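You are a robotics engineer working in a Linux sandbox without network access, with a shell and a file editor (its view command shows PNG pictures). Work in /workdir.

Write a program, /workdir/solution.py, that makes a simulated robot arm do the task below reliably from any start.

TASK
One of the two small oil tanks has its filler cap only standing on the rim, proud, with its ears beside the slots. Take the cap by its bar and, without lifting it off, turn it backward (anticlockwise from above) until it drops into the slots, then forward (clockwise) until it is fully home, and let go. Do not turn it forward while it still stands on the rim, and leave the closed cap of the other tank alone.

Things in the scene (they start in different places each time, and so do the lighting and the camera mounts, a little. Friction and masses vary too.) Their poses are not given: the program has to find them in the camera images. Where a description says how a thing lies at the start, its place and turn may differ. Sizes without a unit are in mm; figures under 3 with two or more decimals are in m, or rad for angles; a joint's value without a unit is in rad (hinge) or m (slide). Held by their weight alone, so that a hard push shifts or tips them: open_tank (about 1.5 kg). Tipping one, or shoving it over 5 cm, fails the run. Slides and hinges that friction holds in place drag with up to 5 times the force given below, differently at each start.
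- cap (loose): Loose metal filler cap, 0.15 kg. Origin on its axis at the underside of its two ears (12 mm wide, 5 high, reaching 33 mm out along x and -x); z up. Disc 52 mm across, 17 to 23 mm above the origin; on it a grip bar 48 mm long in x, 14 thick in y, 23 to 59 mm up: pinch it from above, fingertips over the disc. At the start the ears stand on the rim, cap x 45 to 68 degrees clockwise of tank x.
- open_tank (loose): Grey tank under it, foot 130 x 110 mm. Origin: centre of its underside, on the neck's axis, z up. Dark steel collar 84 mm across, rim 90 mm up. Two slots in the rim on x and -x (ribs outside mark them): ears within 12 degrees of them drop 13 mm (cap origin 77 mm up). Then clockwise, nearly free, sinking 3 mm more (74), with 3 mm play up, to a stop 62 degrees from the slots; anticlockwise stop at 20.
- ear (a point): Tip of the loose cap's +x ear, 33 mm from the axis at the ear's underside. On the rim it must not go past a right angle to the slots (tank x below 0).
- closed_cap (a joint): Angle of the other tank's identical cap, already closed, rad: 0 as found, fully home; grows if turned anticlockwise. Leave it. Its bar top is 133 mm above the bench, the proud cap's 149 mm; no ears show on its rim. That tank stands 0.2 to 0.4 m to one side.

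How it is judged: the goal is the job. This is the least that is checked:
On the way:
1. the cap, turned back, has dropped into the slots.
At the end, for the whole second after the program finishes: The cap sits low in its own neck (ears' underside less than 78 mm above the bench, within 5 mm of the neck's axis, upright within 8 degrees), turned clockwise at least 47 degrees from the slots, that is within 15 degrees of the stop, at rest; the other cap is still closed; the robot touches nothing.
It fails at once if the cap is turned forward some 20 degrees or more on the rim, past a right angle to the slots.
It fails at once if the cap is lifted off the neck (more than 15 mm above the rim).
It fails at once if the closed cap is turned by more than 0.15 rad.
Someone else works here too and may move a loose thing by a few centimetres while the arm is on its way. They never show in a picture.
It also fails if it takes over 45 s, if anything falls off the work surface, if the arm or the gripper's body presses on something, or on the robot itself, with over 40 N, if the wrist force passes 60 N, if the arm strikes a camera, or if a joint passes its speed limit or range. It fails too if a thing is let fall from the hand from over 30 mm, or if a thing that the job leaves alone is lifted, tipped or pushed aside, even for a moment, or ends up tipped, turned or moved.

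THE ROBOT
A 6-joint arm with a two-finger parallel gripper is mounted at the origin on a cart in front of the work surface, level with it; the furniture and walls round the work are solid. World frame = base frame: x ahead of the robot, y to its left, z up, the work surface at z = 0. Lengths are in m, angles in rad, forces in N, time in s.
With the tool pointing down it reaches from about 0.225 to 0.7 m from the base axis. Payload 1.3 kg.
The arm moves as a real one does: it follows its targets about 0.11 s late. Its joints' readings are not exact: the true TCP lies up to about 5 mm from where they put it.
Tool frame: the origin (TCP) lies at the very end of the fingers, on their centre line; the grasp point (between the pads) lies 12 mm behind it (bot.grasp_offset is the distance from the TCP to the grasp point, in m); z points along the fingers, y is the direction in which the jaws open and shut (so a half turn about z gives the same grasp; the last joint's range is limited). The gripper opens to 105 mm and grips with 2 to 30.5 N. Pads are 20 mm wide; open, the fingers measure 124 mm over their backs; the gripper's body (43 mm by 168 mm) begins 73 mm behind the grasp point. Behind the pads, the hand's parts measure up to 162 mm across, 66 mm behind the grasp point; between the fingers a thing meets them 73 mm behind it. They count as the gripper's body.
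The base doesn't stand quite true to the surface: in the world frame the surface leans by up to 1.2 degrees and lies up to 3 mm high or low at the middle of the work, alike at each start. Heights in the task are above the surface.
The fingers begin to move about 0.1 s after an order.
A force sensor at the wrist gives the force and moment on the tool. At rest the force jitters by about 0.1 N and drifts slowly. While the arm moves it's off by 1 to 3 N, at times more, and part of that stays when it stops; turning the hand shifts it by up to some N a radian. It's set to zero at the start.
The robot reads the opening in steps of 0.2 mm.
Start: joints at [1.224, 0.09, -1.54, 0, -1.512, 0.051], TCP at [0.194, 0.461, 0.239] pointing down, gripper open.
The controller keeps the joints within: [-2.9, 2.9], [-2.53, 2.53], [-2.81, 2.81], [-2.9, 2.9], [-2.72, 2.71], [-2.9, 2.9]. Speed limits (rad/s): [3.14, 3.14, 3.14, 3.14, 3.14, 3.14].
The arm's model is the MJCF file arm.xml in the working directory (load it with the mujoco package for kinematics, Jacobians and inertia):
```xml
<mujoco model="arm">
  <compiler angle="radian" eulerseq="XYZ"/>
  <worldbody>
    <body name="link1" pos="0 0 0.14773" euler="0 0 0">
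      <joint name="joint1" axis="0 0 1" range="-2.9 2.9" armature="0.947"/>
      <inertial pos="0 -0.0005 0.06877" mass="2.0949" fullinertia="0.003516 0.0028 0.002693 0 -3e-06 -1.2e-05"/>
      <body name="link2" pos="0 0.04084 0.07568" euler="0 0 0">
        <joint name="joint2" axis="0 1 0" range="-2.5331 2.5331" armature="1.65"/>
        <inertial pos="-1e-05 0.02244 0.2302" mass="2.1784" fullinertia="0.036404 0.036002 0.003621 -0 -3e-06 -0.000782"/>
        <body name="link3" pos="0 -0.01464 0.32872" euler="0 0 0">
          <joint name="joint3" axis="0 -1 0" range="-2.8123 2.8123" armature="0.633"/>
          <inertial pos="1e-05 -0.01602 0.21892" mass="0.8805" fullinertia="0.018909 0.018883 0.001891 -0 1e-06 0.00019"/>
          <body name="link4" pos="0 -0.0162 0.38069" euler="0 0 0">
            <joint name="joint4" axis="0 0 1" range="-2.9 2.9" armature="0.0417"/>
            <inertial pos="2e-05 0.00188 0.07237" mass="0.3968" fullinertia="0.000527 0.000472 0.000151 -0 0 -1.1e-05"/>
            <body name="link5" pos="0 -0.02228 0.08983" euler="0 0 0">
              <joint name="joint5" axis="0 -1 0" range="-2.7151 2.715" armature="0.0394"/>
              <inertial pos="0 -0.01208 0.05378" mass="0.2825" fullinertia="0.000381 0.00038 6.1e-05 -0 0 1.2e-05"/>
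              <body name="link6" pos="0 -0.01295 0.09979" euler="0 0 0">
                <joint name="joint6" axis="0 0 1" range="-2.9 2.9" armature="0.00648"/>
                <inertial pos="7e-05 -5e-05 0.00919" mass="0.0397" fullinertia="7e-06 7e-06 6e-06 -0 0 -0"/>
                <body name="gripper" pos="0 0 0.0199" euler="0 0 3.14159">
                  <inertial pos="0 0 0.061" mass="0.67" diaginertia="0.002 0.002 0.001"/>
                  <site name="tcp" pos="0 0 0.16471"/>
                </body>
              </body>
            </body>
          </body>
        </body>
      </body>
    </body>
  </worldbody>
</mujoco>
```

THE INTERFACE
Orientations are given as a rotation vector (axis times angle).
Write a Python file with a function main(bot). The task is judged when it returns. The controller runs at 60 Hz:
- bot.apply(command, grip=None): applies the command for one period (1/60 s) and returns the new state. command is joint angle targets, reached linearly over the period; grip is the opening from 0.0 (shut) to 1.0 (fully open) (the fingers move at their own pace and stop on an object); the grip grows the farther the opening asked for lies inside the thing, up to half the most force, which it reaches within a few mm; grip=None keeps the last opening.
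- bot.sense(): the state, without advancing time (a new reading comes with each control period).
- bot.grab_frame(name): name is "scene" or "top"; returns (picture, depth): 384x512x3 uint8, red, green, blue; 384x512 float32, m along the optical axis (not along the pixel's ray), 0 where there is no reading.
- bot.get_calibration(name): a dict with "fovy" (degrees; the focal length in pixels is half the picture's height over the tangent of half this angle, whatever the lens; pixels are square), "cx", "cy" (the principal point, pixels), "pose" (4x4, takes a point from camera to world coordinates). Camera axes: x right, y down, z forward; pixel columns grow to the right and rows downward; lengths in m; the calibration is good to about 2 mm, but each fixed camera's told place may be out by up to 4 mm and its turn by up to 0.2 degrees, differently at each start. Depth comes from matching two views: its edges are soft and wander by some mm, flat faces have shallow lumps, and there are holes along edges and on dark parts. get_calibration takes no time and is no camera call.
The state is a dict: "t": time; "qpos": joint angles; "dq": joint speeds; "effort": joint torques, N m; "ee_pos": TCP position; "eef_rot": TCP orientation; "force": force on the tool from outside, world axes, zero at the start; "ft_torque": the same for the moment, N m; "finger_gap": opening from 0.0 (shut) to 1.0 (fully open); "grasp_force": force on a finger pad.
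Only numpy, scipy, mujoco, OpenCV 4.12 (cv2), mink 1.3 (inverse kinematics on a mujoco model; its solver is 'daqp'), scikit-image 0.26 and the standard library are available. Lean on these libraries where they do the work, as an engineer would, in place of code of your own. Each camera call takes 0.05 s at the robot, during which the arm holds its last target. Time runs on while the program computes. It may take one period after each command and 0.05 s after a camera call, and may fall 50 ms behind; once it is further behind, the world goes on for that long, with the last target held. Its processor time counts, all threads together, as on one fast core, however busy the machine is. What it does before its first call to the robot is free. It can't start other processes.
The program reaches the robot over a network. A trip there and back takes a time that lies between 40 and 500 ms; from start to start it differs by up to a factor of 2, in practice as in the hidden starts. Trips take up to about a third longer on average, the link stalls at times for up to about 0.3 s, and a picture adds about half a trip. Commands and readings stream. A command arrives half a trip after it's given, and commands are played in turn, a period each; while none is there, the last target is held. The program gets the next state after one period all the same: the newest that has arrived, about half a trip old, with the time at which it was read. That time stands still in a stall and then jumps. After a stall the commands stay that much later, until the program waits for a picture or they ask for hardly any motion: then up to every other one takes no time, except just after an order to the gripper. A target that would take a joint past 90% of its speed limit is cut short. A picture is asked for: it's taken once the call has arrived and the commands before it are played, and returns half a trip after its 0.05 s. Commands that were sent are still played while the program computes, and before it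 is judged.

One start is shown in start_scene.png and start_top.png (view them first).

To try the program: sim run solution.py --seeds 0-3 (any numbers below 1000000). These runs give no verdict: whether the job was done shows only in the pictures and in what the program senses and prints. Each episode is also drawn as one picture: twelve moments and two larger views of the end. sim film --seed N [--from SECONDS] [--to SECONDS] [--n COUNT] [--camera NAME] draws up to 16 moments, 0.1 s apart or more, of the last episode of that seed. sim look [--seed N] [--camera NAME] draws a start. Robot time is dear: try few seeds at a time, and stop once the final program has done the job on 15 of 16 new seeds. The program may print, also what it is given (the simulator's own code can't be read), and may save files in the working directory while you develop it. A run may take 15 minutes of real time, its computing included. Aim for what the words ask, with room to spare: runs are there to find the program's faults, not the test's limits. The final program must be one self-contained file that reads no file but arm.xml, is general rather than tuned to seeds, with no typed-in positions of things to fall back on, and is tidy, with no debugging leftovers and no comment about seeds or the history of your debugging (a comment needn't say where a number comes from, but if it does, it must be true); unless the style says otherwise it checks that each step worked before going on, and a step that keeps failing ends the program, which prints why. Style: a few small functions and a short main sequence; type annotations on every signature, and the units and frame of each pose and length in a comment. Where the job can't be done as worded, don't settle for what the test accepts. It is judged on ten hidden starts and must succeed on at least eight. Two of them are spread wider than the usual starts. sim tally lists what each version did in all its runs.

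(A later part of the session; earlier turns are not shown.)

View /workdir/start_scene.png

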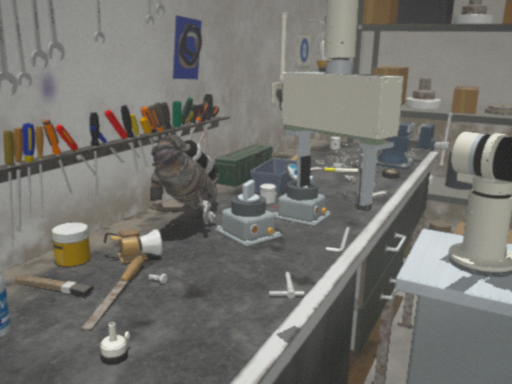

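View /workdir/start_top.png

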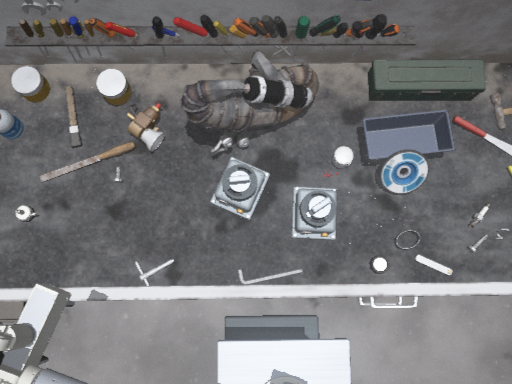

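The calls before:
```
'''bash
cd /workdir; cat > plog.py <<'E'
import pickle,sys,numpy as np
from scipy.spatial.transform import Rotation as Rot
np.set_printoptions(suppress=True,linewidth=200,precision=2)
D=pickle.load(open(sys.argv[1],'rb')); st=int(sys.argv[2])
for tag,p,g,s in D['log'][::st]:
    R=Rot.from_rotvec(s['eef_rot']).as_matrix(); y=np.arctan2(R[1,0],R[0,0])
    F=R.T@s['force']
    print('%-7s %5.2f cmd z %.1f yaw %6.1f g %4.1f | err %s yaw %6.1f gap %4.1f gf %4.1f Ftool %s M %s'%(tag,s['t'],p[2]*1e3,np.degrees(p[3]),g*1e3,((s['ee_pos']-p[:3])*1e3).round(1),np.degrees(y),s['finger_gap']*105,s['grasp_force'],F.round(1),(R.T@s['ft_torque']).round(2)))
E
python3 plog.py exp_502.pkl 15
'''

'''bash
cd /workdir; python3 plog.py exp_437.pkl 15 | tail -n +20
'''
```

```text
view     0.55 cmd z 237.2 yaw   67.2 g 105.0 | err [-0.  0. -0.] yaw   67.2 gap 105.0 gf  0.0 Ftool [-0.2  0.   0.1] M [-0.02  0.01 -0.02]
view     0.81 cmd z 237.5 yaw   62.5 g 103.3 | err [-9.1  4.8 -0.3] yaw   67.2 gap 105.0 gf  0.0 Ftool [-0.1 -0.  -0.2] M [-0.02  0.02  0.01]
view     1.06 cmd z 238.1 yaw   50.8 g 98.9 | err [-24.9  12.8  -1.8] yaw   63.3 gap 103.8 gf  0.0 Ftool [ 0.4 -0.3  0.1] M [ 0.02  0.01 -0.  ]
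view     1.30 cmd z 239.1 yaw   33.9 g 92.7 | err [-37.2  19.4  -2. ] yaw   52.9 gap 100.3 gf  0.0 Ftool [-0.2  0.4  0.2] M [-0.01  0.02 -0.  ]
view     1.56 cmd z 240.3 yaw   13.6 g 85.1 | err [-44.7  21.8  -3.1] yaw   36.1 gap 94.4 gf  0.0 Ftool [ 0.9  1.6 -0. ] M [-0.09  0.03  0.02]
view     1.81 cmd z 241.5 yaw   -8.4 g 77.0 | err [-48.9  23.4  -1.3] yaw   16.1 gap 87.1 gf  0.0 Ftool [2.5 2.8 0.6] M [-0.11  0.09  0.02]
view     2.06 cmd z 242.8 yaw  -30.3 g 68.8 | err [-49.1  23.5  -1.2] yaw   -5.7 gap 79.1 gf  0.0 Ftool [ 4.8  3.9 -0.2] M [-0.14  0.17  0.04]
view     2.30 cmd z 243.9 yaw  -50.3 g 61.4 | err [-46.7  22.4  -1. ] yaw  -27.0 gap 71.2 gf  0.0 Ftool [ 6.1  3.2 -0.6] M [-0.15  0.22  0.08]
view     2.56 cmd z 244.8 yaw  -66.6 g 55.4 | err [-37.6  17.8  -0.7] yaw  -47.9 gap 63.2 gf  0.0 Ftool [ 8.2  3.2 -0.4] M [-0.12  0.29  0.1 ]
view     2.79 cmd z 245.5 yaw  -77.4 g 51.3 | err [-27.9  13.   -0.3] yaw  -63.7 gap 57.1 gf  0.0 Ftool [9.3 1.6 0.7] M [-0.06  0.31  0.11]
view     3.06 cmd z 245.7 yaw  -81.0 g 50.0 | err [-10.5   4.2   0.1] yaw  -76.2 gap 52.1 gf  0.0 Ftool [10.   0.9 -0.5] M [-0.03  0.34  0.11]
view     3.30 cmd z 245.7 yaw  -81.0 g 50.0 | err [-1.3 -0.2  0.3] yaw  -80.7 gap 50.0 gf  0.0 Ftool [10.2  0.7  0.2] M [-0.02  0.35  0.1 ]
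hover    4.14 cmd z 244.4 yaw  -81.0 g 50.0 | err [-0.3  2.4  1.3] yaw  -81.0 gap 50.0 gf  0.0 Ftool [10.1  1.   0.2] M [-0.03  0.34  0.1 ]
hover    4.40 cmd z 234.4 yaw  -81.0 g 50.0 | err [-1.8 19.5 10.7] yaw  -81.1 gap 50.0 gf  0.0 Ftool [ 9.6  1.  -0.7] M [-0.01  0.32  0.12]
hover    4.65 cmd z 218.1 yaw  -81.0 g 50.0 | err [-4.2 33.4 16.3] yaw  -81.1 gap 50.0 gf  0.0 Ftool [9.9 0.3 0.2] M [-0.03  0.32  0.09]
hover    4.90 cmd z 199.5 yaw  -81.0 g 50.0 | err [-5.3 38.1 20.2] yaw  -81.1 gap 50.0 gf  0.0 Ftool [10.4  0.4 -0.2] M [-0.03  0.33  0.1 ]
hover    5.14 cmd z 182.9 yaw  -81.0 g 50.0 | err [-5.1 35.8 19.2] yaw  -81.1 gap 50.0 gf  0.0 Ftool [10.4  1.8  1.4] M [-0.02  0.34  0.08]
hover    5.39 cmd z 172.3 yaw  -81.0 g 50.0 | err [-3.4 23.6 12.7] yaw  -81.1 gap 50.0 gf  0.0 Ftool [9.7 0.9 0.5] M [-0.03  0.36  0.1 ]
hover    5.64 cmd z 170.7 yaw  -81.0 g 50.0 | err [-0.8  5.1  2.8] yaw  -81.1 gap 50.0 gf  0.0 Ftool [10.2  1.   0.2] M [-0.03  0.37  0.09]
hover    5.90 cmd z 170.7 yaw  -81.0 g 50.0 | err [0.1 0.1 0.1] yaw  -81.0 gap 50.0 gf  0.0 Ftool [10.   0.6 -0.1] M [-0.02  0.34  0.11]
down     6.72 cmd z 166.8 yaw  -81.0 g 50.0 | err [-0.1  0.   3.8] yaw  -81.0 gap 50.0 gf  0.0 Ftool [10.1  0.5 -0. ] M [-0.02  0.33  0.09]
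down     6.98 cmd z 155.5 yaw  -81.0 g 50.0 | err [ 0.1  0.1 12.6] yaw  -81.0 gap 50.0 gf  0.0 Ftool [10.   0.7 -0.2] M [-0.03  0.32  0.11]
down     7.23 cmd z 141.7 yaw  -81.0 g 50.0 | err [ 0.3  0.2 17.3] yaw  -81.0 gap 50.0 gf  0.0 Ftool [ 9.6  0.5 -0. ] M [-0.03  0.33  0.08]
down     7.47 cmd z 130.1 yaw  -81.0 g 50.0 | err [ 0.  -0.1 13.5] yaw  -81.0 gap 50.0 gf  0.0 Ftool [9.9 0.7 0. ] M [-0.01  0.35  0.1 ]
down     7.73 cmd z 125.7 yaw  -81.0 g 50.0 | err [-0.  -0.1  5.2] yaw  -81.0 gap 50.0 gf  0.0 Ftool [ 9.8  0.7 -0.1] M [-0.03  0.34  0.09]
down     7.97 cmd z 125.7 yaw  -81.0 g 50.0 | err [-0.1 -0.1  0.1] yaw  -81.0 gap 50.0 gf  0.0 Ftool [10.2  0.7  0.1] M [-0.01  0.33  0.1 ]
down     8.23 cmd z 125.7 yaw  -81.0 g 50.0 | err [ 0.1 -0.1  0. ] yaw  -81.0 gap 50.0 gf  0.0 Ftool [10.1  0.5 -0.1] M [-0.01  0.34  0.09]
close    9.06 cmd z 125.7 yaw  -81.0 g 45.9 | err [ 0.1 -0.1  0. ] yaw  -81.0 gap 50.0 gf  0.0 Ftool [10.1  0.6 -0.1] M [-0.02  0.34  0.09]
close    9.31 cmd z 125.7 yaw  -81.0 g 35.2 | err [ 0.1 -0.1  0. ] yaw  -81.0 gap 48.4 gf  0.0 Ftool [10.3  0.6 -0.1] M [-0.02  0.34  0.09]
close    9.57 cmd z 125.7 yaw  -81.0 g 33.1 | err [ 0.1 -0.1  0. ] yaw  -81.0 gap 37.8 gf  0.0 Ftool [10.1  0.6 -0.2] M [-0.03  0.34  0.09]
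close    9.81 cmd z 125.7 yaw  -81.0 g 31.8 | err [ 0.1 -0.1  0. ] yaw  -81.0 gap 33.8 gf  0.0 Ftool [10.2  0.7 -0.1] M [-0.02  0.34  0.12]
close   10.07 cmd z 125.7 yaw  -81.0 g 30.5 | err [ 0.1 -0.1  0. ] yaw  -81.0 gap 32.4 gf  0.0 Ftool [10.2  0.8 -0.2] M [-0.02  0.35  0.1 ]
close   10.32 cmd z 125.7 yaw  -81.0 g 29.2 | err [ 0.1 -0.1  0. ] yaw  -81.0 gap 31.0 gf  0.0 Ftool [10.1  0.7 -0.2] M [-0.03  0.34  0.1 ]
close   10.57 cmd z 125.7 yaw  -81.0 g 27.9 | err [ 0.1 -0.1  0. ] yaw  -81.0 gap 29.8 gf  0.0 Ftool [10.2  0.8 -0.1] M [-0.03  0.33  0.1 ]
close   10.82 cmd z 125.7 yaw  -81.0 g 26.6 | err [ 0.1 -0.1  0. ] yaw  -81.0 gap 28.4 gf  0.0 Ftool [10.1  0.7 -0. ] M [-0.02  0.32  0.08]
close   11.07 cmd z 125.7 yaw  -81.0 g 25.2 | err [ 0.1 -0.1  0. ] yaw  -81.0 gap 27.2 gf  0.0 Ftool [10.1  0.6 -0.1] M [-0.03  0.34  0.09]
close   11.32 cmd z 125.7 yaw  -81.0 g 23.9 | err [ 0.1 -0.1  0. ] yaw  -81.0 gap 25.8 gf  0.0 Ftool [10.2  0.8 -0. ] M [-0.    0.34  0.11]
close   11.57 cmd z 125.7 yaw  -81.0 g 22.6 | err [ 0.1 -0.1  0. ] yaw  -81.0 gap 24.4 gf  0.0 Ftool [10.2  0.7 -0.1] M [-0.02  0.32  0.11]
close   11.82 cmd z 125.7 yaw  -81.0 g 21.3 | err [ 0.1 -0.1  0. ] yaw  -81.0 gap 23.3 gf  0.0 Ftool [10.2  0.5 -0.3] M [-0.04  0.34  0.13]
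close   12.07 cmd z 125.7 yaw  -81.0 g 20.0 | err [ 0.1 -0.1  0. ] yaw  -81.0 gap 21.8 gf  0.1 Ftool [10.3  0.7 -0.3] M [-0.05  0.33  0.09]
close   12.32 cmd z 125.7 yaw  -81.0 g 18.7 | err [ 0.1 -0.1  0. ] yaw  -81.0 gap 20.7 gf  0.1 Ftool [10.1  0.9 -0.3] M [-0.07  0.34  0.1 ]
close   12.57 cmd z 125.7 yaw  -81.0 g 17.4 | err [ 0.1 -0.1  0. ] yaw  -81.0 gap 19.3 gf  0.1 Ftool [10.   0.9 -0.2] M [-0.07  0.33  0.09]
close   12.82 cmd z 125.7 yaw  -81.0 g 16.1 | err [ 0.1 -0.1  0. ] yaw  -81.0 gap 17.8 gf  0.1 Ftool [10.1  0.8 -0.3] M [-0.07  0.32  0.08]
close   13.07 cmd z 125.7 yaw  -81.0 g 14.8 | err [ 0.1 -0.1  0. ] yaw  -81.0 gap 16.7 gf  0.1 Ftool [10.1  0.7 -0.3] M [-0.06  0.33  0.09]
close   13.32 cmd z 125.7 yaw  -81.0 g 13.4 | err [-0.  -0.1 -0.1] yaw  -81.0 gap 15.3 gf  0.4 Ftool [10.2  1.  -0.2] M [-0.06  0.32  0.1 ]
pinch   13.57 cmd z 125.7 yaw  -81.0 g 13.0 | err [-0.3 -0.2 -0.3] yaw  -81.0 gap 14.1 gf  5.2 Ftool [ 9.8  1.7 -0.3] M [-0.2   0.28  0.09]
pinch   13.82 cmd z 125.7 yaw  -81.0 g 13.0 | err [-0.3 -0.2 -0.3] yaw  -81.0 gap 13.9 gf 15.1 Ftool [10.   2.  -0.9] M [-0.33  0.29  0.09]
pinch   14.07 cmd z 125.7 yaw  -81.0 g 13.0 | err [-0.3 -0.2 -0.3] yaw  -81.0 gap 13.9 gf 15.1 Ftool [ 9.9  2.2 -0.9] M [-0.34  0.3   0.07]
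pinch   14.32 cmd z 125.7 yaw  -81.0 g 13.0 | err [-0.3 -0.2 -0.3] yaw  -81.0 gap 13.9 gf 15.1 Ftool [ 9.9  2.2 -1. ] M [-0.35  0.28  0.09]
back    14.92 cmd z 125.7 yaw  -80.8 g 13.0 | err [-0.3 -0.2 -0.3] yaw  -81.0 gap 13.9 gf 15.1 Ftool [10.   2.1 -0.9] M [-0.33  0.3   0.07]
back    15.18 cmd z 125.7 yaw  -79.3 g 13.0 | err [-0.3 -0.2 -0.3] yaw  -80.8 gap 13.9 gf 15.1 Ftool [10.2  2.1 -1.1] M [-0.31  0.35  0.1 ]
back    15.43 cmd z 125.7 yaw  -76.8 g 13.0 | err [-0.3 -0.2 -0.3] yaw  -79.5 gap 13.9 gf 15.1 Ftool [10.4  2.  -1.1] M [-0.33  0.35  0.11]
back    15.68 cmd z 125.7 yaw  -73.4 g 13.0 | err [-0.3 -0.2 -0.3] yaw  -77.1 gap 13.9 gf 15.1 Ftool [10.4  2.1 -1. ] M [-0.36  0.36  0.12]
back    15.93 cmd z 125.7 yaw  -69.3 g 13.0 | err [-0.3 -0.2 -0.3] yaw  -73.8 gap 13.9 gf 15.1 Ftool [ 9.9  2.7 -0.6] M [-0.39  0.32  0.1 ]
back    16.17 cmd z 125.7 yaw  -64.7 g 13.0 | err [-0.3 -0.2 -0.4] yaw  -69.9 gap 13.9 gf 15.1 Ftool [ 9.8  3.4 -0.9] M [-0.44  0.29  0.13]
back    16.40 cmd z 125.7 yaw  -59.6 g 13.0 | err [-0.3 -0.2 -0.4] yaw  -65.7 gap 13.9 gf 15.1 Ftool [ 9.4  4.3 -0.8] M [-0.49  0.24  0.1 ]
back    16.68 cmd z 125.7 yaw  -54.3 g 13.0 | err [-0.3 -0.2 -0.4] yaw  -60.9 gap 13.9 gf 15.2 Ftool [ 8.6  4.2 -0.8] M [-0.53  0.19  0.11]
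back    16.92 cmd z 125.7 yaw  -49.0 g 13.0 | err [-0.4 -0.3 -0.4] yaw  -56.2 gap 13.9 gf 15.2 Ftool [ 8.4  4.7 -0.3] M [-0.57  0.15  0.11]
back    17.18 cmd z 125.7 yaw  -43.8 g 13.0 | err [-0.4 -0.3 -0.4] yaw  -50.6 gap 13.9 gf 15.2 Ftool [ 7.6  5.1 -0.3] M [-0.59  0.09  0.11]
back    17.42 cmd z 125.7 yaw  -38.8 g 13.0 | err [-0.4 -0.3 -0.5] yaw  -45.6 gap 13.9 gf 15.1 Ftool [7.  5.5 1.2] M [-0.57  0.01  0.1 ]
back    17.67 cmd z 125.7 yaw  -34.3 g 13.0 | err [-0.5 -0.3 -0.6] yaw  -40.5 gap 13.9 gf 15.1 Ftool [6.2 5.8 1.3] M [-0.61 -0.04  0.11]
back    17.91 cmd z 125.7 yaw  -30.4 g 13.0 | err [-0.5 -0.3 -0.9] yaw  -36.0 gap 13.9 gf 15.1 Ftool [6.  5.2 1.7] M [-0.53 -0.05  0.07]
back    18.17 cmd z 125.7 yaw  -27.3 g 13.0 | err [-0.5 -0.3 -0.9] yaw  -31.7 gap 13.9 gf 15.1 Ftool [5.5 5.6 1.7] M [-0.57 -0.11  0.09]
back    18.43 cmd z 125.7 yaw  -25.2 g 13.0 | err [-0.5 -0.3 -0.9] yaw  -28.2 gap 13.9 gf 15.1 Ftool [4.8 5.7 1.2] M [-0.54 -0.17  0.08]
back    18.68 cmd z 125.7 yaw  -24.1 g 13.0 | err [-0.6 -0.3 -0.9] yaw  -25.8 gap 13.9 gf 15.1 Ftool [4.7 5.6 1.5] M [-0.53 -0.23  0.07]
backw   18.92 cmd z 125.7 yaw  -24.0 g 13.0 | err [-0.6 -0.3 -0.9] yaw  -24.4 gap 13.9 gf 15.1 Ftool [4.5 5.7 1.6] M [-0.53 -0.23  0.09]
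backw   19.18 cmd z 125.7 yaw  -24.0 g 13.0 | err [-0.6 -0.3 -0.9] yaw  -24.1 gap 13.9 gf 15.1 Ftool [4.5 5.7 1.5] M [-0.55 -0.24  0.08]
backw   19.42 cmd z 125.7 yaw  -24.0 g 13.0 | err [-0.5 -0.3 -0.9] yaw  -24.0 gap 13.9 gf 15.1 Ftool [4.3 5.9 1.7] M [-0.55 -0.29  0.08]
backw   19.67 cmd z 125.7 yaw  -24.0 g 13.0 | err [-0.2 -0.2 -0.5] yaw  -24.0 gap 13.9 gf 15.1 Ftool [4.1 5.3 2. ] M [-0.5  -0.27  0.07]
lower   20.22 cmd z 124.6 yaw  -24.0 g 13.0 | err [-0.1 -0.1  0.6] yaw  -24.0 gap 13.9 gf 15.1 Ftool [4.2 5.5 1.9] M [-0.5  -0.29  0.08]
lower   20.46 cmd z 123.0 yaw  -24.0 g 13.0 | err [0.4 0.1 2.2] yaw  -24.0 gap 13.9 gf 15.1 Ftool [4.4 5.6 1.8] M [-0.54 -0.26  0.07]
lower   20.72 cmd z 121.4 yaw  -24.0 g 13.0 | err [1.3 0.4 3.8] yaw  -24.0 gap 13.9 gf 15.1 Ftool [4.4 5.8 2. ] M [-0.55 -0.26  0.08]
lower   20.95 cmd z 119.8 yaw  -24.0 g 13.0 | err [1.7 0.6 4.8] yaw  -24.0 gap 13.9 gf 15.1 Ftool [4.6 5.3 1.1] M [-0.42 -0.18  0.07]
lower   21.22 cmd z 118.2 yaw  -24.0 g 13.0 | err [1.4 0.6 3.8] yaw  -24.0 gap 13.9 gf 15.1 Ftool [6.9 4.  1.2] M [-0.14  0.22  0.07]
lower   21.47 cmd z 116.6 yaw  -24.0 g 13.0 | err [0.4 0.2 2.2] yaw  -24.0 gap 13.9 gf 15.1 Ftool [6.3 4.1 1.6] M [-0.13  0.2   0.08]
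lower   21.71 cmd z 115.0 yaw  -24.0 g 13.0 | err [0.1 0.1 1.9] yaw  -24.0 gap 13.9 gf 15.1 Ftool [6.4 4.  1.7] M [-0.12  0.22  0.08]
lower   21.97 cmd z 113.4 yaw  -24.0 g 13.0 | err [0.  0.  1.8] yaw  -24.0 gap 13.9 gf 15.1 Ftool [6.4 3.9 1.3] M [-0.12  0.2   0.07]
lower   22.22 cmd z 111.8 yaw  -24.0 g 13.0 | err [0.  0.  1.8] yaw  -24.0 gap 13.9 gf 15.1 Ftool [6.5 4.  1.4] M [-0.14  0.22  0.07]
lower   22.46 cmd z 110.2 yaw  -24.0 g 13.0 | err [0.1 0.1 2.1] yaw  -24.0 gap 13.9 gf 15.1 Ftool [6.  3.9 0.2] M [-0.16  0.19  0.08]
lowerw  22.71 cmd z 109.7 yaw  -24.0 g 13.0 | err [0.9 0.4 2.6] yaw  -24.0 gap 13.9 gf 15.1 Ftool [ 5.6  4.7 -4.3] M [-0.33  0.06  0.08]
lowerw  22.97 cmd z 109.7 yaw  -24.0 g 13.0 | err [1.2 0.5 2.6] yaw  -24.0 gap 13.9 gf 15.2 Ftool [ 5.1  5.4 -6.1] M [-0.39 -0.01  0.07]
lowerw  23.22 cmd z 109.7 yaw  -24.0 g 13.0 | err [1.2 0.5 2.6] yaw  -24.0 gap 13.9 gf 15.2 Ftool [ 5.1  5.1 -6.1] M [-0.4  -0.01  0.07]
lowerw  23.47 cmd z 109.7 yaw  -24.0 g 13.0 | err [1.2 0.5 2.6] yaw  -24.0 gap 13.9 gf 15.2 Ftool [ 5.2  5.2 -6.1] M [-0.38 -0.    0.08]
fwd     24.01 cmd z 109.6 yaw  -26.0 g 13.0 | err [1.2 0.5 2.6] yaw  -24.0 gap 13.9 gf 15.2 Ftool [ 5.   5.4 -6.4] M [-0.39 -0.01  0.07]
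fwd     24.06 cmd z 109.5 yaw  -29.0 g 13.0 | err [1.2 0.5 2.7] yaw  -24.0 gap 13.9 gf 15.2 Ftool [ 5.2  5.2 -6.2] M [-0.4   0.    0.08]
fwd     24.52 cmd z 109.4 yaw  -32.0 g 13.0 | err [1.6 0.7 2.8] yaw  -26.2 gap 13.9 gf 15.1 Ftool [ 6.2  4.2 -5.3] M [-0.13  0.2   0.04]
fwd     24.77 cmd z 109.4 yaw  -35.0 g 13.0 | err [1.7 0.7 2.9] yaw  -28.9 gap 13.9 gf 15.1 Ftool [ 5.8  4.2 -6.4] M [-0.13  0.11  0.03]
fwd     25.02 cmd z 109.3 yaw  -38.0 g 13.0 | err [1.7 0.7 2.9] yaw  -32.0 gap 13.9 gf 15.1 Ftool [ 6.4  3.9 -6.1] M [-0.13  0.14  0.03]
fwd     25.27 cmd z 109.2 yaw  -41.0 g 13.0 | err [1.7 0.7 3. ] yaw  -34.9 gap 13.9 gf 15.1 Ftool [ 6.6  4.2 -6.2] M [-0.14  0.14  0.04]
fwd     25.52 cmd z 109.1 yaw  -44.0 g 13.0 | err [1.7 0.7 3.1] yaw  -38.0 gap 13.9 gf 15.1 Ftool [ 6.6  3.8 -5.8] M [-0.14  0.11  0.03]
fwd     25.77 cmd z 109.0 yaw  -47.0 g 13.0 | err [1.6 0.8 3. ] yaw  -40.9 gap 13.9 gf 15.1 Ftool [ 6.2  3.6 -6.8] M [-0.11  0.1   0.02]
fwd     26.02 cmd z 108.9 yaw  -50.0 g 13.0 | err [1.6 1.  3. ] yaw  -43.9 gap 13.9 gf 15.1 Ftool [ 6.2  3.7 -6.3] M [-0.1   0.06  0.04]
fwd     26.27 cmd z 108.9 yaw  -53.0 g 13.0 | err [1.7 1.  2.9] yaw  -47.0 gap 13.9 gf 15.1 Ftool [ 6.7  3.6 -5.9] M [-0.1   0.1   0.02]
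fwd     26.52 cmd z 108.8 yaw  -56.0 g 13.0 | err [1.7 1.  2.9] yaw  -49.9 gap 13.9 gf 15.1 Ftool [ 6.8  3.  -5.8] M [-0.06  0.15  0.04]
fwd     26.77 cmd z 108.7 yaw  -59.0 g 13.0 | err [1.6 1.  2.8] yaw  -52.9 gap 13.9 gf 15.2 Ftool [ 7.7  2.9 -5.1] M [-0.04  0.2   0.06]
fwd     26.92 cmd z 108.6 yaw  -62.0 g 13.0 | err [1.6 1.  2.7] yaw  -54.7 gap 13.9 gf 15.2 Ftool [ 7.6  2.3 -5.5] M [0.04 0.22 0.05]
fwd     27.27 cmd z 108.5 yaw  -65.0 g 13.0 | err [1.6 1.  2.4] yaw  -59.0 gap 13.9 gf 15.2 Ftool [ 8.6  1.8 -4.8] M [0.06 0.3  0.08]
fwd     27.52 cmd z 108.4 yaw  -68.0 g 13.0 | err [1.6 0.9 2.3] yaw  -61.9 gap 13.9 gf 15.2 Ftool [ 8.4  0.9 -5.4] M [0.17 0.35 0.07]
fwd     27.77 cmd z 108.4 yaw  -71.0 g 13.0 | err [1.4 0.8 2.1] yaw  -65.0 gap 13.9 gf 15.2 Ftool [ 9.5  1.4 -5.2] M [0.1  0.38 0.08]
fwd     28.02 cmd z 108.3 yaw  -74.0 g 13.0 | err [1.3 0.8 2. ] yaw  -68.0 gap 13.9 gf 15.2 Ftool [ 9.1  0.5 -5.6] M [0.19 0.36 0.06]
fwd     28.26 cmd z 108.2 yaw  -77.0 g 13.0 | err [1.4 0.8 1.9] yaw  -70.8 gap 13.9 gf 15.2 Ftool [ 9.2  0.6 -4.8] M [0.27 0.42 0.06]
fwd     28.42 cmd z 108.1 yaw  -80.0 g 13.0 | err [1.3 0.8 1.8] yaw  -72.7 gap 13.9 gf 15.2 Ftool [ 9.9  1.2 -6.2] M [0.1  0.44 0.06]
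fwd     28.77 cmd z 108.0 yaw  -83.0 g 13.0 | err [1.1 0.7 1.6] yaw  -77.0 gap 13.9 gf 15.2 Ftool [ 9.4  0.3 -5. ] M [0.19 0.35 0.07]
fwd     29.02 cmd z 107.9 yaw  -86.0 g 13.0 | err [0.9 0.6 1.4] yaw  -79.9 gap 13.9 gf 15.2 Ftool [ 9.8  0.1 -6.5] M [0.14 0.4  0.06]
fwd     29.27 cmd z 107.9 yaw  -89.0 g 13.0 | err [0.8 0.6 1.4] yaw  -82.8 gap 13.9 gf 15.2 Ftool [10.2  0.6 -6.6] M [-0.02  0.23  0.04]
fwd     29.51 cmd z 107.8 yaw  -92.0 g 13.0 | err [0.8 0.6 1.4] yaw  -85.7 gap 13.9 gf 15.2 Ftool [ 9.8  0.8 -6.6] M [-0.04  0.22  0.05]
fwd     29.77 cmd z 107.7 yaw  -95.0 g 13.0 | err [0.7 0.6 1.5] yaw  -88.9 gap 13.9 gf 15.2 Ftool [ 9.6  1.6 -7.6] M [-0.27  0.19 -0.02]
fwdw    30.02 cmd z 107.7 yaw  -96.0 g 13.0 | err [0.6 0.7 1.5] yaw  -91.9 gap 13.9 gf 15.3 Ftool [10.3  0.2 -7.7] M [-0.03  0.3  -0.11]
fwdw    30.15 cmd z 107.7 yaw  -96.0 g 13.0 | err [0.6 0.7 1.5] yaw  -93.4 gap 13.9 gf 15.3 Ftool [10.6  0.  -7.7] M [ 0.01  0.29 -0.11]
fwdw    30.52 cmd z 107.7 yaw  -96.0 g 13.0 | err [0.7 0.7 1.5] yaw  -95.9 gap 13.9 gf 15.3 Ftool [10.5 -0.6 -7.5] M [ 0.02  0.31 -0.12]
fwdw    30.77 cmd z 107.7 yaw  -96.0 g 13.0 | err [0.7 0.7 1.5] yaw  -95.9 gap 13.9 gf 15.3 Ftool [10.4 -0.8 -7.4] M [ 0.02  0.29 -0.11]
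open    31.01 cmd z 107.7 yaw  -96.0 g 15.7 | err [0.7 0.7 1.5] yaw  -95.9 gap 13.9 gf 15.3 Ftool [10.4 -0.7 -7.4] M [ 0.04  0.31 -0.11]
open    31.27 cmd z 107.7 yaw  -96.0 g 26.9 | err [-0.2  0.3  0.1] yaw  -96.0 gap 14.6 gf  0.1 Ftool [ 9.9 -1.2  0.4] M [0.09 0.35 0.11]
open    31.52 cmd z 107.7 yaw  -96.0 g 40.4 | err [-2.  -0.4 -3. ] yaw  -96.0 gap 23.7 gf  0.0 Ftool [10.4 -0.7  0.1] M [0.03 0.35 0.1 ]
open    31.77 cmd z 107.7 yaw  -96.0 g 49.3 | err [-2.  -0.4 -3. ] yaw  -96.0 gap 37.1 gf  0.0 Ftool [10.5 -0.8 -0.2] M [0.03 0.34 0.11]
up      32.02 cmd z 112.3 yaw  -96.0 g 50.0 | err [-2.  -0.4 -7.6] yaw  -96.0 gap 47.4 gf  0.0 Ftool [10.4 -0.7 -0.2] M [0.03 0.35 0.1 ]
up      32.27 cmd z 132.1 yaw  -96.0 g 50.0 | err [ -2.   -0.4 -27.4] yaw  -96.0 gap 49.8 gf  0.0 Ftool [10.4 -0.6  0.1] M [0.01 0.35 0.08]
up      32.51 cmd z 159.0 yaw  -96.0 g 50.0 | err [ -3.6  -1.1 -50.3] yaw  -96.0 gap 50.0 gf  0.0 Ftool [10.  -0.8  0.7] M [0.02 0.34 0.11]
up      32.77 cmd z 183.3 yaw  -96.0 g 50.0 | err [ -0.5  -0.2 -46. ] yaw  -96.0 gap 50.0 gf  0.0 Ftool [10.2 -1.1 -0.1] M [0.03 0.33 0.11]
up      33.02 cmd z 195.5 yaw  -96.0 g 50.0 | err [  0.1   0.  -28.9] yaw  -96.0 gap 50.0 gf  0.0 Ftool [10.3 -0.7  0.3] M [0.01 0.34 0.07]
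up      33.27 cmd z 200.0 yaw  -96.0 g 50.0 | err [  1.9 -12.  -11.6] yaw  -96.0 gap 50.0 gf  0.0 Ftool [10.  -1.6 -0.2] M [0.01 0.35 0.09]
up      33.52 cmd z 212.5 yaw  -96.0 g 50.0 | err [  6.8 -47.  -16.5] yaw  -96.1 gap 50.0 gf  0.0 Ftool [10.7 -0.7  0.2] M [0.02 0.36 0.1 ]
up      33.77 cmd z 227.9 yaw  -96.0 g 50.0 | err [ 10.6 -71.6 -22. ] yaw  -96.2 gap 50.0 gf  0.0 Ftool [10.9 -1.7  0.1] M [0.02 0.39 0.11]
up      34.02 cmd z 240.7 yaw  -96.0 g 50.0 | err [  9.6 -66.6 -22.8] yaw  -96.0 gap 50.0 gf  0.0 Ftool [11.2 -0.5 -0.8] M [0.02 0.36 0.09]
```

```text
hover    5.52 cmd z 170.2 yaw  -33.6 g 50.0 | err [0.1 0.1 0.1] yaw  -33.6 gap 50.0 gf  0.0 Ftool [-5.1  1.9 -0.2] M [-0.   -0.03  0.06]
down     6.17 cmd z 166.3 yaw  -33.6 g 50.0 | err [0.1 0.1 3.9] yaw  -33.6 gap 50.0 gf  0.0 Ftool [-5.3  1.9 -0.3] M [-0.03 -0.05  0.06]
down     6.42 cmd z 155.1 yaw  -33.6 g 50.0 | err [0.1 0.1 9.7] yaw  -33.6 gap 50.0 gf  0.0 Ftool [-5.2  1.7 -0.4] M [ 0.01 -0.04  0.04]
down     6.67 cmd z 141.2 yaw  -33.6 g 50.0 | err [-0.   0.1 11.6] yaw  -33.6 gap 50.0 gf  0.0 Ftool [-5.2  2.2 -0.5] M [-0.   -0.03  0.05]
down     6.92 cmd z 129.6 yaw  -33.6 g 50.0 | err [-0.1 -0.1  9.4] yaw  -33.6 gap 50.0 gf  0.0 Ftool [-5.7  1.9  0.2] M [-0.02 -0.02  0.05]
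down     7.17 cmd z 125.2 yaw  -33.6 g 50.0 | err [-0.1 -0.1  2.9] yaw  -33.6 gap 50.0 gf  0.0 Ftool [-5.4  1.8  0.2] M [ 0.   -0.02  0.06]
down     7.42 cmd z 125.2 yaw  -33.6 g 50.0 | err [-0.  -0.1  0. ] yaw  -33.6 gap 50.0 gf  0.0 Ftool [-5.2  2.  -0.1] M [-0.01 -0.02  0.07]
down     7.67 cmd z 125.2 yaw  -33.6 g 50.0 | err [ 0.  -0.1  0. ] yaw  -33.6 gap 50.0 gf  0.0 Ftool [-5.2  2.  -0.2] M [-0.01 -0.03  0.05]
close    8.32 cmd z 125.2 yaw  -33.6 g 45.9 | err [ 0.  -0.1  0. ] yaw  -33.6 gap 50.0 gf  0.0 Ftool [-5.2  1.8 -0.2] M [-0.   -0.03  0.06]
close    8.57 cmd z 125.2 yaw  -33.6 g 35.2 | err [ 0.  -0.1  0. ] yaw  -33.6 gap 45.3 gf  0.0 Ftool [-5.2  2.1 -0.1] M [ 0.   -0.04  0.06]
close    8.82 cmd z 125.2 yaw  -33.6 g 33.1 | err [ 0.1 -0.1  0. ] yaw  -33.6 gap 35.2 gf  0.0 Ftool [-5.2  2.  -0.2] M [-0.02 -0.02  0.06]
close    9.07 cmd z 125.2 yaw  -33.6 g 31.8 | err [ 0.  -0.1  0. ] yaw  -33.6 gap 33.1 gf  0.0 Ftool [-5.4  1.9 -0.2] M [-0.02 -0.03  0.06]
close    9.32 cmd z 125.2 yaw  -33.6 g 30.5 | err [ 0.  -0.1  0. ] yaw  -33.6 gap 31.7 gf  0.0 Ftool [-5.3  1.9 -0.1] M [-0.   -0.03  0.07]
close    9.57 cmd z 125.2 yaw  -33.6 g 29.2 | err [ 0.  -0.1  0. ] yaw  -33.6 gap 30.5 gf  0.0 Ftool [-5.1  2.  -0.2] M [-0.01 -0.04  0.06]
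close    9.82 cmd z 125.2 yaw  -33.6 g 27.9 | err [ 0.  -0.1  0. ] yaw  -33.6 gap 29.1 gf  0.0 Ftool [-5.2  1.9 -0.2] M [-0.02 -0.02  0.05]
close   10.07 cmd z 125.2 yaw  -33.6 g 26.6 | err [ 0.  -0.1  0. ] yaw  -33.6 gap 27.9 gf  0.0 Ftool [-5.3  1.8 -0.1] M [ 0.   -0.02  0.05]
close   10.32 cmd z 125.2 yaw  -33.6 g 25.2 | err [ 0.  -0.1  0. ] yaw  -33.6 gap 26.5 gf  0.0 Ftool [-5.2  1.9 -0.2] M [-0.01 -0.04  0.06]
close   10.57 cmd z 125.2 yaw  -33.6 g 23.9 | err [ 0.  -0.1  0. ] yaw  -33.6 gap 25.1 gf  0.0 Ftool [-5.2  2.  -0.2] M [-0.01 -0.04  0.06]
close   10.82 cmd z 125.2 yaw  -33.6 g 22.6 | err [ 0.  -0.1  0. ] yaw  -33.6 gap 24.0 gf  0.1 Ftool [-5.2  2.  -0.3] M [-0.03 -0.01  0.03]
close   11.07 cmd z 125.2 yaw  -33.6 g 21.3 | err [ 0.  -0.1  0. ] yaw  -33.6 gap 22.5 gf  0.1 Ftool [-5.1  2.2 -0.4] M [-0.07 -0.01  0.06]
close   11.32 cmd z 125.2 yaw  -33.6 g 20.0 | err [ 0.1 -0.1  0. ] yaw  -33.6 gap 21.4 gf  0.1 Ftool [-5.1  2.1 -0.5] M [-0.06 -0.01  0.06]
close   11.57 cmd z 125.2 yaw  -33.6 g 18.7 | err [ 0.1 -0.1  0. ] yaw  -33.6 gap 20.0 gf  0.1 Ftool [-5.   2.1 -0.4] M [-0.06 -0.04  0.06]
close   11.82 cmd z 125.2 yaw  -33.6 g 17.4 | err [ 0.1 -0.1  0. ] yaw  -33.6 gap 18.8 gf  0.1 Ftool [-5.1  2.2 -0.3] M [-0.03 -0.02  0.04]
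close   12.07 cmd z 125.2 yaw  -33.6 g 16.1 | err [ 0.  -0.1  0. ] yaw  -33.6 gap 17.4 gf  0.1 Ftool [-4.9  2.3 -0.4] M [-0.05 -0.03  0.05]
close   12.32 cmd z 125.2 yaw  -33.6 g 14.8 | err [ 0.1 -0.1  0. ] yaw  -33.6 gap 16.0 gf  0.1 Ftool [-5.2  2.1 -0.4] M [-0.04 -0.03  0.05]
close   12.57 cmd z 125.2 yaw  -33.6 g 13.4 | err [-0.2 -0.1 -0.2] yaw  -33.6 gap 14.8 gf  1.4 Ftool [-5.   2.  -0.1] M [-0.05 -0.02  0.05]
pinch   12.82 cmd z 125.2 yaw  -33.6 g 13.0 | err [-0.3 -0.2 -0.2] yaw  -33.6 gap 14.3 gf 15.0 Ftool [-5.4  3.6 -1.2] M [-0.42 -0.03  0.05]
pinch   13.07 cmd z 125.2 yaw  -33.6 g 13.0 | err [-0.3 -0.2 -0.2] yaw  -33.6 gap 14.3 gf 15.0 Ftool [-5.2  3.7 -1.2] M [-0.45 -0.05  0.08]
pinch   13.32 cmd z 125.2 yaw  -33.6 g 13.0 | err [-0.3 -0.2 -0.2] yaw  -33.6 gap 14.3 gf 15.0 Ftool [-5.3  3.7 -1.2] M [-0.42 -0.04  0.07]
pinch   13.57 cmd z 125.2 yaw  -33.6 g 13.0 | err [-0.3 -0.2 -0.2] yaw  -33.6 gap 14.3 gf 15.0 Ftool [-5.4  3.7 -1.1] M [-0.43 -0.03  0.06]
back    14.03 cmd z 125.2 yaw  -33.3 g 13.0 | err [-0.3 -0.2 -0.2] yaw  -33.6 gap 14.3 gf 15.0 Ftool [-5.3  3.5 -1. ] M [-0.41 -0.04  0.08]
back    14.28 cmd z 125.2 yaw  -31.9 g 13.0 | err [-0.2 -0.2 -0.2] yaw  -33.2 gap 14.3 gf 15.1 Ftool [-4.6  3.7 -0.8] M [-0.43  0.09  0.09]
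back    14.53 cmd z 125.2 yaw  -29.4 g 13.0 | err [-0.2 -0.3 -0.2] yaw  -31.5 gap 14.3 gf 15.1 Ftool [-4.6  4.3 -0.8] M [-0.57  0.1   0.09]
back    14.78 cmd z 125.2 yaw  -26.0 g 13.0 | err [-0.2 -0.3 -0.2] yaw  -28.8 gap 14.3 gf 15.1 Ftool [-4.3  4.4 -0.9] M [-0.6   0.07  0.09]
back    15.03 cmd z 125.2 yaw  -21.9 g 13.0 | err [-0.2 -0.3 -0.2] yaw  -25.4 gap 14.3 gf 15.1 Ftool [-4.3  4.4 -0.8] M [-0.58  0.02  0.09]
back    15.28 cmd z 125.2 yaw  -17.2 g 13.0 | err [-0.3 -0.3 -0.2] yaw  -21.2 gap 14.3 gf 15.1 Ftool [-4.9  3.8 -0.7] M [-0.66  0.01  0.11]
back    15.53 cmd z 125.2 yaw  -12.2 g 13.0 | err [-0.3 -0.3 -0.3] yaw  -16.3 gap 14.3 gf 15.2 Ftool [-4.9  4.1 -0.5] M [-0.74 -0.07  0.09]
back    15.78 cmd z 125.2 yaw   -6.9 g 13.0 | err [-0.3 -0.3 -0.3] yaw  -12.3 gap 14.3 gf 15.1 Ftool [-4.7  3.8  0.5] M [-0.74 -0.1   0.09]
back    16.02 cmd z 125.2 yaw   -1.5 g 13.0 | err [-0.3 -0.2 -0.3] yaw   -7.3 gap 14.3 gf 15.1 Ftool [-4.9  3.1  0.3] M [-0.58 -0.15  0.06]
back    16.27 cmd z 125.2 yaw    3.7 g 13.0 | err [-0.3 -0.2 -0.4] yaw   -2.0 gap 14.3 gf 15.1 Ftool [-4.6  2.5  0.9] M [-0.57 -0.21  0.06]
back    16.53 cmd z 125.2 yaw    8.6 g 13.0 | err [-0.4 -0.2 -0.4] yaw    3.4 gap 14.3 gf 15.1 Ftool [-4.9  2.4  1.2] M [-0.57 -0.27  0.06]
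back    16.78 cmd z 125.2 yaw   13.1 g 13.0 | err [-0.4 -0.2 -0.4] yaw    8.4 gap 14.3 gf 15.1 Ftool [-4.7  2.2  1.2] M [-0.54 -0.31  0.06]
back    17.02 cmd z 125.2 yaw   17.0 g 13.0 | err [-0.4 -0.2 -0.4] yaw   12.8 gap 14.3 gf 15.1 Ftool [-4.6  2.1  1.1] M [-0.51 -0.35  0.06]
back    17.28 cmd z 125.2 yaw   20.1 g 13.0 | err [-0.4 -0.1 -0.4] yaw   16.8 gap 14.3 gf 15.1 Ftool [-4.2  2.1  1.3] M [-0.49 -0.37  0.05]
back    17.52 cmd z 125.2 yaw   22.3 g 13.0 | err [-0.4 -0.1 -0.4] yaw   19.9 gap 14.3 gf 15.0 Ftool [-4.1  1.9  1.2] M [-0.48 -0.38  0.04]
back    17.77 cmd z 125.2 yaw   23.3 g 13.0 | err [-0.4 -0.1 -0.4] yaw   22.1 gap 14.3 gf 15.0 Ftool [-4.3  1.6  1.2] M [-0.46 -0.39  0.03]
backw   18.03 cmd z 125.2 yaw   23.4 g 13.0 | err [-0.4 -0.1 -0.4] yaw   23.3 gap 14.3 gf 15.0 Ftool [-4.2  1.6  1.2] M [-0.45 -0.41  0.04]
backw   18.28 cmd z 125.2 yaw   23.4 g 13.0 | err [-0.4 -0.1 -0.4] yaw   23.4 gap 14.3 gf 15.0 Ftool [-4.3  1.8  0.9] M [-0.47 -0.42  0.03]
backw   18.52 cmd z 125.2 yaw   23.4 g 13.0 | err [-0.4 -0.1 -0.4] yaw   23.4 gap 14.3 gf 15.0 Ftool [-4.3  1.7  1. ] M [-0.46 -0.42  0.04]
backw   18.77 cmd z 125.2 yaw   23.4 g 13.0 | err [-0.4 -0.1 -0.4] yaw   23.4 gap 14.3 gf 15.0 Ftool [-4.4  1.8  1.2] M [-0.47 -0.43  0.06]
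lower   19.23 cmd z 124.1 yaw   23.4 g 13.0 | err [-0.2 -0.1  0.8] yaw   23.4 gap 14.3 gf 15.0 Ftool [-4.6  1.6  1.9] M [-0.42 -0.48  0.03]
lower   19.48 cmd z 122.5 yaw   23.4 g 13.0 | err [0.5 0.  2.1] yaw   23.4 gap 14.3 gf 15.0 Ftool [-5.   1.5  1. ] M [-0.35 -0.53  0.03]
lower   19.74 cmd z 120.9 yaw   23.4 g 13.0 | err [1.3 0.  2.8] yaw   23.4 gap 14.3 gf 15.0 Ftool [-5.7  1.3  0.7] M [-0.34 -0.64  0.03]
lower   19.99 cmd z 119.3 yaw   23.4 g 13.0 | err [1.1 0.1 2.2] yaw   23.4 gap 14.3 gf 15.0 Ftool [-3.9  0.7  1.1] M [-0.23 -0.29  0.02]
lower   20.24 cmd z 117.7 yaw   23.4 g 13.0 | err [0.4 0.3 1.6] yaw   23.4 gap 14.3 gf 15.0 Ftool [-3.3  0.3  1.2] M [-0.17 -0.17  0.01]
lower   20.48 cmd z 116.1 yaw   23.4 g 13.0 | err [0.2 0.3 1.4] yaw   23.4 gap 14.1 gf 15.0 Ftool [-3.   0.3  1.4] M [-0.13 -0.14  0.  ]
lower   20.73 cmd z 114.5 yaw   23.4 g 13.0 | err [0.1 0.3 1.4] yaw   23.4 gap 14.1 gf 15.0 Ftool [-3.1  0.5  0.9] M [-0.15 -0.13 -0.  ]
lower   20.99 cmd z 112.9 yaw   23.4 g 13.0 | err [0.  0.2 1.3] yaw   23.4 gap 14.1 gf 15.0 Ftool [-2.8  0.2  1.4] M [-0.12 -0.1   0.  ]
lower   21.23 cmd z 111.3 yaw   23.4 g 13.0 | err [0.  0.2 1.3] yaw   23.4 gap 14.1 gf 15.0 Ftool [-2.9  0.   1.3] M [-0.1  -0.1   0.01]
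lower   21.49 cmd z 109.7 yaw   23.4 g 13.0 | err [ 0.4 -0.   2.2] yaw   23.4 gap 14.1 gf 15.0 Ftool [-5.   0.2 -2.6] M [-0.12 -0.39  0.01]
lowerw  21.73 cmd z 109.2 yaw   23.4 g 13.0 | err [ 1.1 -0.3  2.4] yaw   23.4 gap 14.1 gf 15.2 Ftool [-6.7  1.4 -7.6] M [-0.3  -0.68  0.03]
lowerw  21.99 cmd z 109.2 yaw   23.4 g 13.0 | err [ 1.3 -0.3  2.4] yaw   23.4 gap 14.1 gf 15.2 Ftool [-6.8  1.  -7.5] M [-0.27 -0.74  0.04]
lowerw  22.23 cmd z 109.2 yaw   23.4 g 13.0 | err [ 1.3 -0.3  2.4] yaw   23.4 gap 14.1 gf 15.2 Ftool [-6.8  1.  -7.4] M [-0.28 -0.71  0.03]
lowerw  22.48 cmd z 109.2 yaw   23.4 g 13.0 | err [ 1.3 -0.3  2.4] yaw   23.4 gap 14.1 gf 15.2 Ftool [-6.7  0.8 -7.4] M [-0.29 -0.73  0.04]
fwd     22.95 cmd z 109.1 yaw   21.4 g 13.0 | err [ 1.3 -0.3  2.5] yaw   23.4 gap 14.1 gf 15.2 Ftool [-6.6  0.9 -7.6] M [-0.27 -0.72  0.01]
fwd     23.19 cmd z 109.1 yaw   18.4 g 13.0 | err [ 1.6 -0.2  2.5] yaw   21.1 gap 14.1 gf 15.2 Ftool [-5.3  0.5 -6.1] M [-0.16 -0.46 -0.02]
fwd     23.44 cmd z 109.0 yaw   15.4 g 13.0 | err [ 1.7 -0.2  2.5] yaw   18.1 gap 14.1 gf 15.2 Ftool [-5.3  0.  -6.6] M [-0.06 -0.36 -0.06]
fwd     23.69 cmd z 108.9 yaw   12.4 g 13.0 | err [ 1.8 -0.1  2.5] yaw   15.1 gap 13.9 gf 15.2 Ftool [-4.8 -0.7 -6.3] M [ 0.11 -0.29 -0.04]
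fwd     23.94 cmd z 108.8 yaw    9.4 g 13.0 | err [ 1.8 -0.   2.4] yaw   12.1 gap 13.9 gf 15.2 Ftool [-4.3 -1.  -5.5] M [ 0.2  -0.2  -0.03]
fwd     24.19 cmd z 108.7 yaw    6.4 g 13.0 | err [1.9 0.1 2.3] yaw    9.1 gap 13.9 gf 15.2 Ftool [-4.3 -0.9 -5.6] M [ 0.21 -0.1  -0.02]
fwd     24.44 cmd z 108.6 yaw    3.4 g 13.0 | err [1.9 0.  2.4] yaw    6.1 gap 13.9 gf 15.2 Ftool [-4.5 -0.5 -5.2] M [ 0.11 -0.17 -0.04]
fwd     24.70 cmd z 108.6 yaw    0.4 g 13.0 | err [1.9 0.  2.3] yaw    3.0 gap 13.9 gf 15.2 Ftool [-4.2 -0.7 -4.9] M [ 0.1  -0.07 -0.  ]
fwd     24.95 cmd z 108.5 yaw   -2.6 g 13.0 | err [1.8 0.  1.9] yaw   -0.1 gap 13.9 gf 15.2 Ftool [-3.8  0.2 -5.9] M [-0.01  0.02 -0.  ]
fwd     25.20 cmd z 108.4 yaw   -5.6 g 13.0 | err [1.7 0.  1.9] yaw   -3.1 gap 13.9 gf 15.2 Ftool [-3.8  0.1 -5.9] M [ 0.06  0.06 -0.02]
fwd     25.44 cmd z 108.3 yaw   -8.6 g 13.0 | err [ 1.6 -0.   1.8] yaw   -6.0 gap 13.9 gf 15.2 Ftool [-3.7  0.9 -5.3] M [-0.09  0.08  0.  ]
fwd     25.70 cmd z 108.2 yaw  -11.6 g 13.0 | err [ 1.5 -0.   1.6] yaw   -9.1 gap 13.9 gf 15.2 Ftool [-4.   0.9 -5.3] M [-0.09 -0.02 -0.  ]
fwd     25.94 cmd z 108.1 yaw  -14.6 g 13.0 | err [ 1.4 -0.   1.5] yaw  -12.0 gap 13.9 gf 15.2 Ftool [-4.2  1.  -5.7] M [-0.07  0.02  0.01]
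fwd     26.20 cmd z 108.1 yaw  -17.6 g 13.0 | err [ 1.3 -0.   1.4] yaw  -15.1 gap 13.9 gf 15.2 Ftool [-4.5  0.7 -5.7] M [-0.06 -0.12  0.01]
fwd     26.44 cmd z 108.0 yaw  -20.6 g 13.0 | err [1.2 0.2 1.4] yaw  -18.0 gap 13.9 gf 15.2 Ftool [-5.3  0.  -5.5] M [ 0.19 -0.19 -0.03]
fwd     26.68 cmd z 107.9 yaw  -23.6 g 13.0 | err [1.  0.4 1.1] yaw  -20.9 gap 13.9 gf 15.2 Ftool [-5.3 -0.9 -5.1] M [ 0.43 -0.12 -0.01]
fwd     26.95 cmd z 107.8 yaw  -26.6 g 13.0 | err [0.9 0.5 1. ] yaw  -24.1 gap 13.9 gf 15.2 Ftool [-6.  -1.9 -6.3] M [ 0.61 -0.26 -0.04]
fwd     27.19 cmd z 107.7 yaw  -29.6 g 13.0 | err [1.  0.8 1. ] yaw  -27.0 gap 13.9 gf 15.2 Ftool [-6.4 -2.  -5.8] M [ 0.68 -0.29 -0.04]
fwd     27.45 cmd z 107.6 yaw  -32.6 g 13.0 | err [1.1 1.1 1. ] yaw  -30.1 gap 13.9 gf 15.2 Ftool [-6.8 -2.5 -4.8] M [ 0.82 -0.23 -0.02]
fwd     27.69 cmd z 107.6 yaw  -35.6 g 13.0 | err [1.2 1.1 0.9] yaw  -33.0 gap 13.9 gf 15.3 Ftool [-6.  -2.  -5.4] M [ 0.83 -0.02 -0.07]
fwd     27.95 cmd z 107.5 yaw  -38.6 g 13.0 | err [1.3 0.8 1. ] yaw  -36.1 gap 13.9 gf 15.3 Ftool [-5.  -1.  -5.2] M [ 0.73  0.16 -0.06]
fwd     28.19 cmd z 107.4 yaw  -41.6 g 13.0 | err [1.2 0.5 1.1] yaw  -38.9 gap 13.9 gf 15.3 Ftool [-5.8  1.  -7.1] M [ 0.26  0.02 -0.15]
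fwd     28.44 cmd z 107.3 yaw  -44.6 g 13.0 | err [1.2 0.3 1.2] yaw  -41.9 gap 13.9 gf 15.3 Ftool [-5.2  2.  -7.3] M [ 0.11  0.08 -0.13]
fwd     28.69 cmd z 107.2 yaw  -47.6 g 13.0 | err [1.2 0.2 1.2] yaw  -44.4 gap 13.9 gf 15.3 Ftool [-5.4  2.3 -7.4] M [ 0.1   0.09 -0.13]
fwdw    28.95 cmd z 107.2 yaw  -48.6 g 13.0 | err [1.2 0.2 1.3] yaw  -47.5 gap 13.9 gf 15.3 Ftool [-5.5  2.3 -7.6] M [ 0.1   0.09 -0.14]
fwdw    29.19 cmd z 107.2 yaw  -48.6 g 13.0 | err [1.2 0.2 1.3] yaw  -48.5 gap 13.9 gf 15.3 Ftool [-5.4  2.3 -7.5] M [ 0.1   0.09 -0.14]
fwdw    29.45 cmd z 107.2 yaw  -48.6 g 13.0 | err [1.2 0.2 1.3] yaw  -48.5 gap 13.9 gf 15.3 Ftool [-5.4  2.3 -7.6] M [ 0.1   0.09 -0.13]
fwdw    29.69 cmd z 107.2 yaw  -48.6 g 13.0 | err [1.2 0.2 1.3] yaw  -48.5 gap 13.9 gf 15.3 Ftool [-5.4  2.3 -7.5] M [ 0.11  0.08 -0.13]
open    29.94 cmd z 107.2 yaw  -48.6 g 15.7 | err [1.2 0.2 1.3] yaw  -48.5 gap 13.9 gf 15.3 Ftool [-5.5  2.3 -7.7] M [ 0.1   0.07 -0.13]
open    30.20 cmd z 107.2 yaw  -48.6 g 26.9 | err [-1.7  0.1 -2.3] yaw  -48.6 gap 16.2 gf  0.2 Ftool [-5.3  2.4  0.2] M [ 0.06 -0.01  0.07]
open    30.44 cmd z 107.2 yaw  -48.6 g 40.4 | err [-2.3  0.1 -3.1] yaw  -48.6 gap 27.0 gf  0.0 Ftool [-5.2  2.5 -0.1] M [-0.01 -0.04  0.08]
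open    30.69 cmd z 107.2 yaw  -48.6 g 49.3 | err [-2.4 -0.1 -3.1] yaw  -48.6 gap 40.4 gf  0.0 Ftool [-5.3  2.6 -0.1] M [-0.02 -0.03  0.06]
up      30.95 cmd z 111.8 yaw  -48.6 g 50.0 | err [-2.5 -0.1 -7.8] yaw  -48.6 gap 49.3 gf  0.0 Ftool [-5.3  2.6  0.1] M [-0.01 -0.04  0.06]
up      31.19 cmd z 131.6 yaw  -48.6 g 50.0 | err [ -4.5  -0.1 -24.1] yaw  -48.6 gap 50.0 gf  0.0 Ftool [-5.4  2.5  0.6] M [-0.01 -0.03  0.06]
up      31.45 cmd z 158.5 yaw  -48.6 g 50.0 | err [ -0.8  -0.  -23.4] yaw  -48.6 gap 50.0 gf  0.0 Ftool [-5.5  3.3 -0.3] M [-0.01 -0.02  0.07]
up      31.69 cmd z 182.8 yaw  -48.6 g 50.0 | err [  0.    0.  -20.2] yaw  -48.6 gap 50.0 gf  0.0 Ftool [-5.2  3.4  0.5] M [-0.02 -0.04  0.06]
up      31.95 cmd z 195.0 yaw  -48.6 g 50.0 | err [ 0.2  0.  -8.7] yaw  -48.6 gap 50.0 gf  0.0 Ftool [-5.6  2.8  0. ] M [-0.01 -0.03  0.08]
up      32.20 cmd z 199.5 yaw  -48.6 g 50.0 | err [  1.7 -12.   -4.3] yaw  -48.6 gap 50.0 gf  0.0 Ftool [-5.2  2.9  0.1] M [-0.03 -0.04  0.06]
up      32.44 cmd z 212.0 yaw  -48.6 g 50.0 | err [  4.1 -31.4 -11.2] yaw  -48.8 gap 50.0 gf  0.0 Ftool [-5.4  2.7  0.7] M [-0.   -0.01  0.08]
up      32.69 cmd z 227.4 yaw  -48.6 g 50.0 | err [  5.2 -36.8 -13. ] yaw  -48.6 gap 50.0 gf  0.0 Ftool [-5.2  3.1  0.4] M [-0.   -0.04  0.06]
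up      32.94 cmd z 240.3 yaw  -48.6 g 50.0 | err [  4.3 -30.  -10.4] yaw  -48.6 gap 50.0 gf  0.0 Ftool [-5.7  2.4 -0.6] M [-0.02 -0.02  0.08]
```

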